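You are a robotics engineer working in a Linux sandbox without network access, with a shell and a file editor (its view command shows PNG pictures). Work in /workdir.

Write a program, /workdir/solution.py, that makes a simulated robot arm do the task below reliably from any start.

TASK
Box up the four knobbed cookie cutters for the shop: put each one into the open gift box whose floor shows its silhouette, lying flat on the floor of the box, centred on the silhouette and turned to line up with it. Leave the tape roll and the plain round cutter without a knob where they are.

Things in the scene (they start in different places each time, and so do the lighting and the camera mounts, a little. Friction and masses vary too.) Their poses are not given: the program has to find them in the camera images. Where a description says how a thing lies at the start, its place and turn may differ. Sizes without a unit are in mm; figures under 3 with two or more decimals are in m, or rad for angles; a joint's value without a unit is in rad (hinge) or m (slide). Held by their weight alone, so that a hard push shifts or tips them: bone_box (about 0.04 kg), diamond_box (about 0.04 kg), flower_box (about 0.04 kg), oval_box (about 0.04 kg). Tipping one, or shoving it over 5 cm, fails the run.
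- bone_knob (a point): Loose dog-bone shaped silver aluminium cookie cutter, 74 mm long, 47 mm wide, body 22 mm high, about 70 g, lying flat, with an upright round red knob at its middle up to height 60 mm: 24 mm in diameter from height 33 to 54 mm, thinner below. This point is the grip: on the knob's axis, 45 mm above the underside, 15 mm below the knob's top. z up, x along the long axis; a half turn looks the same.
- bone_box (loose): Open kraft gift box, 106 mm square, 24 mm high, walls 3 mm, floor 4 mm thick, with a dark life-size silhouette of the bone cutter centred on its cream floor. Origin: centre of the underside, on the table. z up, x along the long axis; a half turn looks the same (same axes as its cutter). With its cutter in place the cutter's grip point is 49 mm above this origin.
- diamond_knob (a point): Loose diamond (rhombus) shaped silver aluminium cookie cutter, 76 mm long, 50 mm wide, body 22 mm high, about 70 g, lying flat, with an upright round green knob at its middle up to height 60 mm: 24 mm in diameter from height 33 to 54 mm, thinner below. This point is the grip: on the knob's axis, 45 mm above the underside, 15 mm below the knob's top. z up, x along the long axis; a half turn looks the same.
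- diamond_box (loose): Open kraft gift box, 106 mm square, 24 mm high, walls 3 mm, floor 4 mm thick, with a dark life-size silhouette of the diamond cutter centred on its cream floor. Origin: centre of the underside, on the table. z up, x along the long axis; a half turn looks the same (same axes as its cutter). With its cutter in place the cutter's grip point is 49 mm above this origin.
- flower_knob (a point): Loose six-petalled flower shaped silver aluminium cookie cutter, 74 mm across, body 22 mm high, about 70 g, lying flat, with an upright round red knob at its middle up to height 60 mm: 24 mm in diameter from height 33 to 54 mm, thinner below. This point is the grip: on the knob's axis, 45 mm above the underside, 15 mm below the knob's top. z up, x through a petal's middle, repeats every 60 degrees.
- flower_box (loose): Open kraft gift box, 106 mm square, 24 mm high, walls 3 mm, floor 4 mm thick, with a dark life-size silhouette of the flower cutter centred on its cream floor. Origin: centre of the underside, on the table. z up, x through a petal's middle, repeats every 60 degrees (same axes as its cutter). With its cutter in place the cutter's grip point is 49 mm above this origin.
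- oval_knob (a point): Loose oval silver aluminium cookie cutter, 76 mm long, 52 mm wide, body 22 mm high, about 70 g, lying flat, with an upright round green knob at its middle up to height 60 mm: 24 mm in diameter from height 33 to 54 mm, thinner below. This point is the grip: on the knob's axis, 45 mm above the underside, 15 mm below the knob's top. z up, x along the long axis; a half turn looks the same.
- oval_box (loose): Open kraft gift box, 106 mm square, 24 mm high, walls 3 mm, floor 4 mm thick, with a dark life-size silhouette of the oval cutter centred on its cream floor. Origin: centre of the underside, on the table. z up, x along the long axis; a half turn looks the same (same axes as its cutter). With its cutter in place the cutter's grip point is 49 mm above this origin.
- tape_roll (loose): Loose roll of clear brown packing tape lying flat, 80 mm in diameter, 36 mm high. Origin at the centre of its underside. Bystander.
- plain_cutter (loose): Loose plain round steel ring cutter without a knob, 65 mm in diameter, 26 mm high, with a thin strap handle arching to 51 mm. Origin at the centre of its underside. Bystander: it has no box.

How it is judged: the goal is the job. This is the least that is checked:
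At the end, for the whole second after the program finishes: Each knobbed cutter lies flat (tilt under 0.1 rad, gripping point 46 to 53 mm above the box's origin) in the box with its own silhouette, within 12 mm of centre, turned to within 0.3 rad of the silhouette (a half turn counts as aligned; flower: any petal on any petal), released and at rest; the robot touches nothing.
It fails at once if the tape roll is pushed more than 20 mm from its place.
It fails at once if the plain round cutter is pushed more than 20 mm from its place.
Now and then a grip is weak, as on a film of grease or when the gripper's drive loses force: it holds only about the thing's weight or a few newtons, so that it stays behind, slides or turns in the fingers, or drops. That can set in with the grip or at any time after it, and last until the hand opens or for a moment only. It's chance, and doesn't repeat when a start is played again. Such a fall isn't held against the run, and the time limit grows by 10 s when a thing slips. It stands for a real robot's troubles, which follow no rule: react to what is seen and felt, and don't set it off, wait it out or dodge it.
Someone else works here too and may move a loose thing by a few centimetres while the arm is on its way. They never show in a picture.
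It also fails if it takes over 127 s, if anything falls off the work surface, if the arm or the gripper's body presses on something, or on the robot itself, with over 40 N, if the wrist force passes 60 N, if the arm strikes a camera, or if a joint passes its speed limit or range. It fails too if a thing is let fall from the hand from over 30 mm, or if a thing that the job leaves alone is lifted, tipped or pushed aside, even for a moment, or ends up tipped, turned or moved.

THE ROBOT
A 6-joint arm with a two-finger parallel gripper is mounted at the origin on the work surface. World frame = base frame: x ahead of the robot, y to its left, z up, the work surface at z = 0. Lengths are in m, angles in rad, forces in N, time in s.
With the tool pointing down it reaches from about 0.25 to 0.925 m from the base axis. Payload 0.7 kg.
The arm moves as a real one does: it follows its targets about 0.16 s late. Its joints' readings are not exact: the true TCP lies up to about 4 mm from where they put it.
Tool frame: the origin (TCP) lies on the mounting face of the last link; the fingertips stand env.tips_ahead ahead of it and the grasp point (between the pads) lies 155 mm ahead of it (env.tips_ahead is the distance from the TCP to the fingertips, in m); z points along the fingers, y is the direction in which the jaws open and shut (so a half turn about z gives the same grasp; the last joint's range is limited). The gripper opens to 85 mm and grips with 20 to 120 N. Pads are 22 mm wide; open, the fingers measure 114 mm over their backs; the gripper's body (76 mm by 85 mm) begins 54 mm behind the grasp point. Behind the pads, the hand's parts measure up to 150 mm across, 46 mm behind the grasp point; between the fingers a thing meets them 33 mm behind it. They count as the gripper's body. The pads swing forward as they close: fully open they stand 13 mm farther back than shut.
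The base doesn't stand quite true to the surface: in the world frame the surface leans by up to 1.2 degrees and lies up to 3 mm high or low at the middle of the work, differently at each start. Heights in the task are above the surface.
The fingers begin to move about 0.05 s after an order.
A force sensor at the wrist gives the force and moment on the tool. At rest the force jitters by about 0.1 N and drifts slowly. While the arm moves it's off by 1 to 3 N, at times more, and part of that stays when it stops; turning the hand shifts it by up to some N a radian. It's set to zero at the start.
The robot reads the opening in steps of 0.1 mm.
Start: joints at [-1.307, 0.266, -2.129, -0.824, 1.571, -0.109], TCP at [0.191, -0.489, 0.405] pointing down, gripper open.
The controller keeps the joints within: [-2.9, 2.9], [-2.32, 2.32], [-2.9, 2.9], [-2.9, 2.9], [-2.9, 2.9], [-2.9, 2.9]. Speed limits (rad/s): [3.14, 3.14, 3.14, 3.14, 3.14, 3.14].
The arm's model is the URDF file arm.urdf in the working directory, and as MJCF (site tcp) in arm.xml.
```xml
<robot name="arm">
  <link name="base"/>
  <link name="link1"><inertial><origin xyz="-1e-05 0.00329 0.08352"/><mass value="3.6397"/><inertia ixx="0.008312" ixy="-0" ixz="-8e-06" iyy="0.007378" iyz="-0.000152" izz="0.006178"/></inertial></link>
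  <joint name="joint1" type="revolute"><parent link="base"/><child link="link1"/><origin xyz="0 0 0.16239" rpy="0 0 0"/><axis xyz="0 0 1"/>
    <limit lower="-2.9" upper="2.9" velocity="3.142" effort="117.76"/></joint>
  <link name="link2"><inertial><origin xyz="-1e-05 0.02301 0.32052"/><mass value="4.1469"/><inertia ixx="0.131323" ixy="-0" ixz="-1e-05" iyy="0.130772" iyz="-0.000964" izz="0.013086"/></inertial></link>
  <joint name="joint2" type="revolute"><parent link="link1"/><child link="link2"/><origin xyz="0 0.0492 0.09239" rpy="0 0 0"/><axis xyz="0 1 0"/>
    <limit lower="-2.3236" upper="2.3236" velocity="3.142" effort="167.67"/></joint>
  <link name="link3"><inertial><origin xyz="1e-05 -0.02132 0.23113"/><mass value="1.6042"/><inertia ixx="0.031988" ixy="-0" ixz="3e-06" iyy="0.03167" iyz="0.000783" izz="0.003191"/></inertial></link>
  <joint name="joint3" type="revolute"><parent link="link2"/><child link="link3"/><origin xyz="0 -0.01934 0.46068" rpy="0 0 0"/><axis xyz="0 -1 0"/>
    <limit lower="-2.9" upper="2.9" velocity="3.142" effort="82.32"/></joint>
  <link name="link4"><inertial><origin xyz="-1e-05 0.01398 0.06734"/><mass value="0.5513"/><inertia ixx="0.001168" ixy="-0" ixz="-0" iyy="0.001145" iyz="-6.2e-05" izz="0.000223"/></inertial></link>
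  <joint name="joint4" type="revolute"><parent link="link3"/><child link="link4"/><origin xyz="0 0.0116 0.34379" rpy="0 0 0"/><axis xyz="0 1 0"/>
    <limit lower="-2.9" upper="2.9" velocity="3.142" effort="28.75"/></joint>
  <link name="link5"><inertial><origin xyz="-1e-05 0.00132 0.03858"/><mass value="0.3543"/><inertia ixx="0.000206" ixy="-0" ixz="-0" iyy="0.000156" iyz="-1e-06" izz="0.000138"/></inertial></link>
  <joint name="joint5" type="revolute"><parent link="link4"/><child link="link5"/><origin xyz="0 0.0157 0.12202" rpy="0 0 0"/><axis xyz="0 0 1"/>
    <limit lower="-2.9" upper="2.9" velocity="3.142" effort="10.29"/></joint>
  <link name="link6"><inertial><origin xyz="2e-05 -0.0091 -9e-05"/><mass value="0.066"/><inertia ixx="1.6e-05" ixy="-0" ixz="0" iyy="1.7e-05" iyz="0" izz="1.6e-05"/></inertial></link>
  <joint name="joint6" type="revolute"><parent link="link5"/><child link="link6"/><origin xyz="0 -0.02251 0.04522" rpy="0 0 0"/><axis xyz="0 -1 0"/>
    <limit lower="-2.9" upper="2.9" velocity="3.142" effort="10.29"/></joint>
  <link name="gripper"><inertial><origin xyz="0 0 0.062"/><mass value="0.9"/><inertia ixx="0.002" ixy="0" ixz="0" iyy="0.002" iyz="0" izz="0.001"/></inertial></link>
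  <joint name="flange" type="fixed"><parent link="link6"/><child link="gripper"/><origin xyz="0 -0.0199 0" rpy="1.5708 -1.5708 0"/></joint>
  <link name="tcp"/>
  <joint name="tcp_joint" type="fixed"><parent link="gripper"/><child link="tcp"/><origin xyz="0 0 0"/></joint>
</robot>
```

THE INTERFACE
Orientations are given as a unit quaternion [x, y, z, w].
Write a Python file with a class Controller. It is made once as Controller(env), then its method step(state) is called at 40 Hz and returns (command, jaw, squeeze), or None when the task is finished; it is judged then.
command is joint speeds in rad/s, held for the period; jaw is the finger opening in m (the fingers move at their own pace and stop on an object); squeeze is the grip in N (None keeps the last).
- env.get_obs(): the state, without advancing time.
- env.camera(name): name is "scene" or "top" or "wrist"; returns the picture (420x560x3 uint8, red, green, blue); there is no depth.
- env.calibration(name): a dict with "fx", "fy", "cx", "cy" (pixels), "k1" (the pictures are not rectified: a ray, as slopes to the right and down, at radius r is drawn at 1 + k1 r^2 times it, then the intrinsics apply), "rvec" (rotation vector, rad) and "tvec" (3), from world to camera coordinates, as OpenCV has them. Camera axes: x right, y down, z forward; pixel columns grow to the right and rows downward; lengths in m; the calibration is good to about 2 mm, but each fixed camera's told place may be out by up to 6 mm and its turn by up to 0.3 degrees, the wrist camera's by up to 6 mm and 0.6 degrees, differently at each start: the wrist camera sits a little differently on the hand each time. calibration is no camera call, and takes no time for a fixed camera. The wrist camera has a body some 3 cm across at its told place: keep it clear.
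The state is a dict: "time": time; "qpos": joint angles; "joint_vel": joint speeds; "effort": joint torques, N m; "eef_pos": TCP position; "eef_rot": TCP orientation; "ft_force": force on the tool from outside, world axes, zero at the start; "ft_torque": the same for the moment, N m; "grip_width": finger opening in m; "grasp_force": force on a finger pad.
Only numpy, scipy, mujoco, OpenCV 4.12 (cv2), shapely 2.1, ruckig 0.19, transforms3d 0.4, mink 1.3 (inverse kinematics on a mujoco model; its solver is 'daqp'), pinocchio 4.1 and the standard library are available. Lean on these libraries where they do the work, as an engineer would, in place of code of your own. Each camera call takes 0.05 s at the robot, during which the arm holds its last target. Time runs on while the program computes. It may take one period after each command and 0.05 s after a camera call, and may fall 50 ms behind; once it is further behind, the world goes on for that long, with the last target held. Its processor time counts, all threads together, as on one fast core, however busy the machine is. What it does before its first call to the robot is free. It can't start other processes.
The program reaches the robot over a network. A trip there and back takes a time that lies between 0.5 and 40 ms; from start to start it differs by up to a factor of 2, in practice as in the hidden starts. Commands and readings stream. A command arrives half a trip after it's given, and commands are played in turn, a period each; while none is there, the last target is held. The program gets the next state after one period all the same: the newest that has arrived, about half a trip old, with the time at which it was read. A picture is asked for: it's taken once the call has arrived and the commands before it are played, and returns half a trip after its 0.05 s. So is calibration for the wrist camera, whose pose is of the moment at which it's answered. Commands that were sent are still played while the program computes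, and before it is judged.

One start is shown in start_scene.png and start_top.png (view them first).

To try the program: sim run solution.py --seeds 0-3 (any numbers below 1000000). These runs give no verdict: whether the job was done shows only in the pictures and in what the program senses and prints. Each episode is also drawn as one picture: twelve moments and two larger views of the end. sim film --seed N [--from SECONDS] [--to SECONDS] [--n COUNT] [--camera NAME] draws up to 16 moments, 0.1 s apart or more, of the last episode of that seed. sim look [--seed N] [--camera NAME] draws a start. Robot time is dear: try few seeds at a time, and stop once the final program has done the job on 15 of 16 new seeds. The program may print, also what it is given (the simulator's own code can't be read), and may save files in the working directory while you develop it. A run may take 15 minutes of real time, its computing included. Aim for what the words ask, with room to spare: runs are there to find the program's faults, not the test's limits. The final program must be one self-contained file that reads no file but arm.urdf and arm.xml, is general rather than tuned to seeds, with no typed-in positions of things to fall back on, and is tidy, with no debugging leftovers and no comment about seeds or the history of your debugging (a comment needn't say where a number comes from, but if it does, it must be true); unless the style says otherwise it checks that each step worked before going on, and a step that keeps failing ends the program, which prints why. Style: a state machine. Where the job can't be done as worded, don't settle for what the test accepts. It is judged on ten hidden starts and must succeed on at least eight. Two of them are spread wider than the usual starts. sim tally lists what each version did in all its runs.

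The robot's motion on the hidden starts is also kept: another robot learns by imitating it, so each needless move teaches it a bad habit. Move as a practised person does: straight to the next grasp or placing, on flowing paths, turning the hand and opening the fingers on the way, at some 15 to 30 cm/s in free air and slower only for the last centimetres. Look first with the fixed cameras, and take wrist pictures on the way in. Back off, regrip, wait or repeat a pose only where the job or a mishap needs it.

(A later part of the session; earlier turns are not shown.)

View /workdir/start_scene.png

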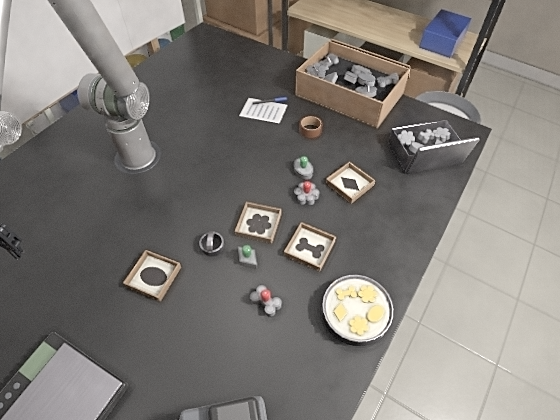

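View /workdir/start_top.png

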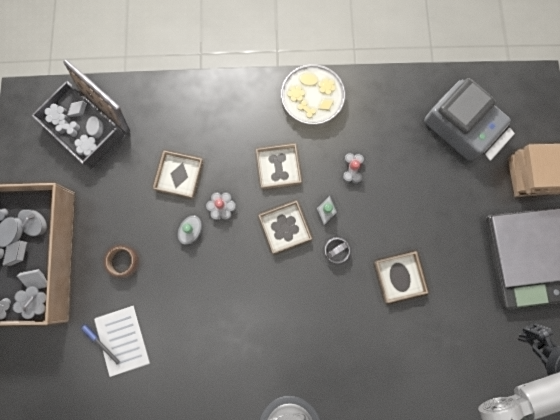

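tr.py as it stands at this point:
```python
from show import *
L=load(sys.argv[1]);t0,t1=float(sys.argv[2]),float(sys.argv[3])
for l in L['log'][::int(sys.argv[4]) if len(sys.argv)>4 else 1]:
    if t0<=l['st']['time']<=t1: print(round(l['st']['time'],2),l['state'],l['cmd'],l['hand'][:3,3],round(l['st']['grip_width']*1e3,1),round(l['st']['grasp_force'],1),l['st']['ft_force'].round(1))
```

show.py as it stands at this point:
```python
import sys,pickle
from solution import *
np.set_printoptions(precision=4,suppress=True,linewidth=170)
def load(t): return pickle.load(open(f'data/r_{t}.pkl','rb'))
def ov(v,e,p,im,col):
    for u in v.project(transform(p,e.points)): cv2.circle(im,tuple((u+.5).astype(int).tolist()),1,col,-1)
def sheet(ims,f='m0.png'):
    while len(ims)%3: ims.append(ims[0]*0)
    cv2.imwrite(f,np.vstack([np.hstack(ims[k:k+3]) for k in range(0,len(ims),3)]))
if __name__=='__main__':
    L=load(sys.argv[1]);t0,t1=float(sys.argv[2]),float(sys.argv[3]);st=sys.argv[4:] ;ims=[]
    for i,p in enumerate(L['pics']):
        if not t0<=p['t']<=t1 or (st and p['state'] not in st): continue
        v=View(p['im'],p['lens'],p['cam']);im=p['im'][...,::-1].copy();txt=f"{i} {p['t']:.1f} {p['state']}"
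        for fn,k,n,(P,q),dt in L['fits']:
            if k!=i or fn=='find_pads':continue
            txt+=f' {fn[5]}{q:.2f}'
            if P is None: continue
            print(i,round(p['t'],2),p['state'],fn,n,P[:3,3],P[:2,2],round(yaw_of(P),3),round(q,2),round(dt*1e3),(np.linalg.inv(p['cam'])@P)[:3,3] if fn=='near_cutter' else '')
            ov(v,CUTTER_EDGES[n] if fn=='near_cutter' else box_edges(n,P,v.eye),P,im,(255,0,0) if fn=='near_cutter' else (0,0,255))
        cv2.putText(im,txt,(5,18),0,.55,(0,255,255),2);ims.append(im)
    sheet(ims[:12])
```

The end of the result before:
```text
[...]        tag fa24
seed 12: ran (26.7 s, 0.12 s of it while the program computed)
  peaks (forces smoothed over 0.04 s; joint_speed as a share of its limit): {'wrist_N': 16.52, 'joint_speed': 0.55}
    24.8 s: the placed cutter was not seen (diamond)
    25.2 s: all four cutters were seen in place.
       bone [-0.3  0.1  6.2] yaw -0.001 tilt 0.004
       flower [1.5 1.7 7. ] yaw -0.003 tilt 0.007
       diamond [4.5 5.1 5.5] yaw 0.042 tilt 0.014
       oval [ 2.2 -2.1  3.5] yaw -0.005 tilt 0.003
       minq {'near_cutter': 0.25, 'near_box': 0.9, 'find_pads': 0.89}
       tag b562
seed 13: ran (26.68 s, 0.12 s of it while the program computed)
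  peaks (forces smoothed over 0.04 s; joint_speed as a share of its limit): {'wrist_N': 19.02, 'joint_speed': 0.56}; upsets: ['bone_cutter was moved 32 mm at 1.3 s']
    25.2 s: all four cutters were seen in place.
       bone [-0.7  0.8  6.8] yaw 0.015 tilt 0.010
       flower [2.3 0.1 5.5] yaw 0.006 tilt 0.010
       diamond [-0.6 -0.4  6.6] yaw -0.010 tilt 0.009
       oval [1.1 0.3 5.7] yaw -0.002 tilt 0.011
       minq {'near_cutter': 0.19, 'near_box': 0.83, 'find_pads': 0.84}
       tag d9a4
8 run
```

```bash
cd /workdir; cat > odd.py <<'E'
from show import *
ims=[]
for t in sys.argv[1:]:
    L=load(t);print(t,len(L['pics']),'pics')
    for i,p in enumerate(L['pics']):
        F=[f for f in L['fits'] if f[1]==i and f[0]!='find_pads'];C=[f[3][1] for f in F if f[0]=='near_cutter'];B=[f[3][1] for f in F if f[0]=='near_box']
        if p['state'] in('reach','carry','withdraw') and (max(C+[0])<.62 or min(B+[1])<.7):
            v=View(p['im'],p['lens'],p['cam']);im=p['im'][...,::-1].copy()
            for fn,k,n,(P,q),dt in F:
                if P is not None: ov(v,CUTTER_EDGES[n] if fn=='near_cutter' else box_edges(n,P,v.eye),P,im,(255,0,0) if fn=='near_cutter' else (0,0,255))
            cv2.putText(im,f"{t} {i} {p['t']:.1f} {p['state']} {p['name']} {np.round(C,2)}{np.round(B,2)}",(5,18),0,.55,(0,255,255),2);ims.append(im)
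print(len(ims))
if ims: sheet(ims[:12])
E
python3 show.py b562 22 26; cp m0.png m1.png; python3 odd.py 9727 f9b4 3c14 8a36 635f fa24 b562 d9a4; python3 tr.py 8a36 13.6 15.6 3;python3 tr.py b562 23.4 25 2
python3 - <<'E'
from show import *
L=load('8a36');p=[p for p in L['pics'] if p['state']=='review'][0];v=View(p['im'],p['lens'],p['cam']);im=cv2.resize(p['im'][...,::-1],None,fx=1,fy=1)
for n,b in p['boxes'].items(): ov(v,thinned(box_edges(None,b,v.eye),3),b,im,(0,0,255));print(n,b[:3,3],[k.position for k in v.knobs(COLOUR[n],b[2,3]+.054)])
cv2.imwrite('z.png',cv2.resize(im[100:340,100:480],None,fx=3,fy=3))
E
```

View /workdir/m0.png

View /workdir/m1.png

View /workdir/z.png

```text
18 23.32 carry near_cutter diamond [ 0.5473 -0.3798  0.0887] [ 0.0016 -0.0049] 2.585 0.86 27 [0.0162 0.0198 0.187 ]
18 23.32 carry near_box diamond [ 0.5328 -0.414   0.0031] [-0.0006  0.004 ] 2.86 0.91 4 
19 23.68 carry near_cutter diamond [ 0.5398 -0.4049  0.0788] [-0.001   0.0039] 2.797 0.53 28 [0.0194 0.0164 0.1813]
19 23.68 carry near_box diamond [ 0.5333 -0.4155  0.0025] [-0.0005  0.0011] 2.873 0.98 4 
20 24.79 withdraw near_cutter diamond [ 0.5336 -0.4155  0.0147] [0.0026 0.0033] 3.006 0.45 30 [0.0212 0.0152 0.1862]
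21 24.91 reach near_cutter diamond [ 0.5291 -0.4198  0.0093] [ 0.0124 -0.0066] 2.91 0.9 24 [0.0192 0.0133 0.2125]
21 24.91 reach near_box None [ 0.5349 -0.4161  0.0037] [0.0035 0.0085] 2.868 0.96 8 
9727 22 pics
f9b4 22 pics
3c14 24 pics
8a36 27 pics
635f 22 pics
fa24 24 pics
b562 25 pics
d9a4 24 pics
5
13.62 carry [ 0.4629  0.3787 -0.6097  0.      0.0434] [0.4633 0.3789 0.0436] 22.2 39.1 [-0.5 -0.   2. ]
13.7 carry [ 0.4629  0.3787 -0.6097  0.      0.0476] [0.4633 0.3789 0.0436] 22.2 39.1 [-0.5 -0.1  1.7]
13.78 carry [ 0.4629  0.3787 -0.6097  0.      0.059 ] [0.4633 0.3789 0.0436] 22.2 39.1 [-0.8 -0.2  2.1]
13.85 carry [ 0.4629  0.3787 -0.6097  0.      0.0738] [0.4625 0.3784 0.0446] 23.1 12.3 [ 0.1 -0.1 -2.5]
13.93 put_back [ 0.4629  0.3787 -0.6097  0.      0.087 ] [0.4621 0.3781 0.0522] 23.3 2.9 [-0.7 -0.8 -1.8]
14.0 put_back [ 0.4629  0.3787 -0.6097  0.      0.0938] [0.4623 0.3783 0.0652] 23.2 1.1 [-0.9  0.3 -0.3]
14.07 put_back [ 0.4629  0.3787 -0.6097  0.      0.0948] [0.4622 0.3782 0.0782] 14.0 0.0 [-0.8  1.   0.9]
14.15 reach [ 0.4629  0.3787 -0.6097  0.      0.0951] [0.462  0.3781 0.0874] 6.0 0.0 [-0.3  0.3  1. ]
14.22 reach [ 0.4629  0.3787 -0.6097  0.      0.0934] [0.4617 0.3779 0.0916] 16.8 0.0 [-0.6 -0.1  0.1]
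14.3 reach [ 0.4629  0.3787 -0.6097  0.      0.0884] [0.4615 0.3778 0.0928] 28.0 0.0 [-0.2 -0.  -0.5]
14.38 reach [ 0.4629  0.3786 -0.6097  0.      0.0853] [0.4619 0.378  0.0931] 39.2 0.0 [ 0.3 -0.1 -0.7]
14.51 reach [ 0.4625  0.3781 -0.6097  0.      0.085 ] [0.4628 0.3786 0.0901] 51.9 0.0 [ 0.4  0.  -0.9]
14.58 reach [ 0.4624  0.3779 -0.6097  0.      0.0821] [0.4629 0.3786 0.0878] 52.0 0.0 [ 0.1 -0.1 -0.3]
14.66 reach [ 0.4624  0.3779 -0.6097  0.      0.0738] [0.4631 0.3789 0.0867] 52.0 0.0 [-0.3 -0.3 -0. ]
14.73 reach [ 0.4624  0.3779 -0.6097  0.      0.0641] [0.4638 0.3793 0.0846] 52.0 0.0 [-0.2  0.2  0.2]
14.81 reach [ 0.4624  0.3779 -0.6097  0.      0.0543] [0.4644 0.3797 0.0788] 52.0 0.0 [ 0.1 -0.7  0.8]
14.88 reach [ 0.4624  0.3779 -0.6097  0.      0.0465] [0.4646 0.3798 0.0699] 52.0 0.0 [-0.3 -0.1  0.8]
14.96 reach [ 0.4624  0.3779 -0.6097  0.      0.0442] [0.4643 0.3796 0.0598] 52.0 0.0 [ 0.8  0.7 -0.8]
15.03 reach [ 0.4624  0.3779 -0.6097  0.      0.0442] [0.4632 0.3789 0.0507] 52.0 0.0 [ 0.8  1.2 -1.4]
15.11 grip [ 0.4624  0.3779 -0.6097  0.      0.0442] [0.4625 0.3784 0.0457] 50.7 0.0 [-0.   0.3 -1. ]
15.18 grip [ 0.4624  0.3779 -0.6097  0.      0.0442] [0.4625 0.3784 0.0445] 39.9 0.0 [ 0.3 -0.1 -0.4]
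15.26 grip [ 0.4624  0.3779 -0.6097  0.      0.0442] [0.4628 0.3786 0.0447] 28.7 0.0 [ 0.  -0.2 -0.4]
15.33 carry [ 0.4624  0.3779 -0.6097  0.      0.0442] [0.463  0.3787 0.0449] 22.2 40.4 [-0.7 -0.3  3. ]
15.41 carry [ 0.4624  0.3779 -0.6097  0.      0.0465] [0.463  0.3787 0.045 ] 22.2 40.1 [-0.4 -0.3  2.2]
15.48 carry [ 0.4624  0.3779 -0.6097  0.      0.0556] [0.463  0.3787 0.045 ] 22.2 40.1 [-0.3 -0.2  2.3]
15.56 carry [ 0.4624  0.3779 -0.6097  0.      0.0699] [0.4624 0.3784 0.0451] 22.2 39.8 [-0.1  0.5 -1.6]
23.44 carry [ 0.5343 -0.4108  1.0164  0.      0.1233] [ 0.5381 -0.3984  0.1377] 22.1 40.4 [-0.6  1.3 -0.1]
23.49 carry [ 0.5339 -0.4117  1.0255  0.      0.1168] [ 0.5365 -0.4012  0.136 ] 22.1 40.4 [-0.4 -0.6 -0.5]
23.54 carry [ 0.5335 -0.4125  1.028   0.      0.1103] [ 0.5353 -0.4036  0.1327] 22.1 40.4 [ 0.3  0.8 -1.1]
23.59 carry [ 0.5332 -0.4133  1.0271  0.      0.1038] [ 0.5347 -0.4057  0.1281] 22.1 40.4 [ 0.   0.  -1.3]
23.71 carry [ 0.5327 -0.4139  1.0257  0.      0.0973] [ 0.5344 -0.4094  0.1148] 22.1 40.4 [ 0.6 -0.7 -1.7]
23.76 carry [ 0.532  -0.4145  1.0272  0.      0.0908] [ 0.534  -0.4103  0.1096] 22.1 40.4 [ 0.  -0.2 -1.8]
23.81 carry [ 0.5314 -0.4151  1.0342  0.      0.0843] [ 0.5339 -0.4115  0.1056] 22.1 40.4 [-0.6 -0.1 -0.8]
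23.86 carry [ 0.5307 -0.4157  1.0461  0.      0.0778] [ 0.5341 -0.4128  0.1015] 22.1 40.4 [-0.6  0.4 -0.6]
23.91 carry [ 0.5301 -0.4163  1.0598  0.      0.0713] [ 0.534  -0.4142  0.0964] 22.1 40.4 [0.3 0.4 0.6]
23.96 carry [ 0.5294 -0.4169  1.0722  0.      0.0657] [ 0.5338 -0.4154  0.0906] 22.1 40.4 [-0.6 -0.4 -0.4]
24.01 carry [ 0.5288 -0.4175  1.0802  0.      0.0623] [ 0.533  -0.4162  0.084 ] 22.1 40.4 [-0.8 -0.5 -0.6]
24.06 carry [ 0.5283 -0.418   1.0829  0.      0.0607] [ 0.5319 -0.4166  0.077 ] 22.1 40.4 [ 0.4  0.6 -1.2]
24.11 carry [ 0.5282 -0.418   1.0831  0.      0.0595] [ 0.5307 -0.4169  0.0707] 22.1 40.4 [-1.4  0.3 -1.6]
24.16 touch_down [ 0.5282 -0.418   1.0831  0.      0.0582] [ 0.5296 -0.4172  0.0657] 22.1 40.4 [-1.5  0.4 -0.9]
24.21 touch_down [ 0.5282 -0.418   1.0831  0.      0.057 ] [ 0.5289 -0.4176  0.0626] 22.1 40.4 [-0.8 -0.3 -1.2]
24.26 touch_down [ 0.5282 -0.418   1.0831  0.      0.0557] [ 0.5287 -0.418   0.0607] 22.1 40.4 [-0.5 -0.3 -0.9]
24.31 touch_down [ 0.5282 -0.418   1.0831  0.      0.0545] [ 0.5287 -0.4183  0.0596] 22.1 40.4 [-0.7 -0.5 -0.6]
24.36 release [ 0.5282 -0.418   1.0831  0.      0.0535] [ 0.529  -0.4187  0.0591] 22.1 41.4 [-2.   2.5  9.3]
24.41 release [ 0.5282 -0.418   1.0831  0.      0.0542] [ 0.5294 -0.4191  0.0589] 23.4 2.7 [-0.9  1.   4.9]
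24.46 release [ 0.5282 -0.418   1.0831  0.      0.0565] [ 0.5291 -0.4188  0.0573] 30.4 0.0 [0.  0.3 0.4]
24.51 withdraw [ 0.5282 -0.418   1.0831  0.      0.0605] [ 0.5288 -0.4186  0.0559] 37.8 0.0 [ 0.4  0.3 -0.3]
24.56 withdraw [ 0.5282 -0.418   1.0831  0.      0.0675] [ 0.5288 -0.4185  0.0556] 45.2 0.0 [-0.2  0.3  0.6]
24.61 withdraw [ 0.5282 -0.418   1.0831  0.      0.0768] [ 0.5288 -0.4185  0.0556] 51.4 0.0 [ 0.3 -0.2  0.4]
24.66 withdraw [ 0.5282 -0.418   1.0831  0.      0.0868] [ 0.5281 -0.4179  0.0566] 52.0 0.0 [ 0.3  0.5 -0.8]
24.71 withdraw [ 0.5282 -0.418   1.0831  0.      0.0968] [ 0.5275 -0.4172  0.0607] 52.0 0.0 [-0.2 -0.5 -0.1]
24.82 reach [ 0.5282 -0.418   1.0831  0.      0.1068] [ 0.5272 -0.417   0.0789] 52.0 0.0 [-1.4  1.3  0.9]
24.93 review [ 0.5284 -0.418   1.0814  0.      0.1168] [ 0.5267 -0.4165  0.0949] 52.0 0.0 [-0.5  1.2 -0.4]
24.98 review [ 0.5286 -0.4184  1.0752  0.      0.1263] [ 0.5269 -0.4168  0.1002] 52.0 0.0 [-0.3  0.3 -1.1]
bone [ 0.3983 -0.3268  0.0016] [array([0.6386, 0.1972, 0.0556]), array([ 0.4036, -0.3262,  0.0556])]
flower [ 0.6298  0.1978 -0.0067] [array([0.6409, 0.1983, 0.0473]), array([ 0.4042, -0.3288,  0.0473])]
diamond [ 0.6531 -0.0726 -0.0059] [array([ 0.6614, -0.0754,  0.0481]), array([0.4188, 0.1389, 0.0481])]
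oval [ 0.4067  0.1366 -0.0016] [array([ 0.6601, -0.075 ,  0.0524]), array([0.4184, 0.1385, 0.0524])]
```

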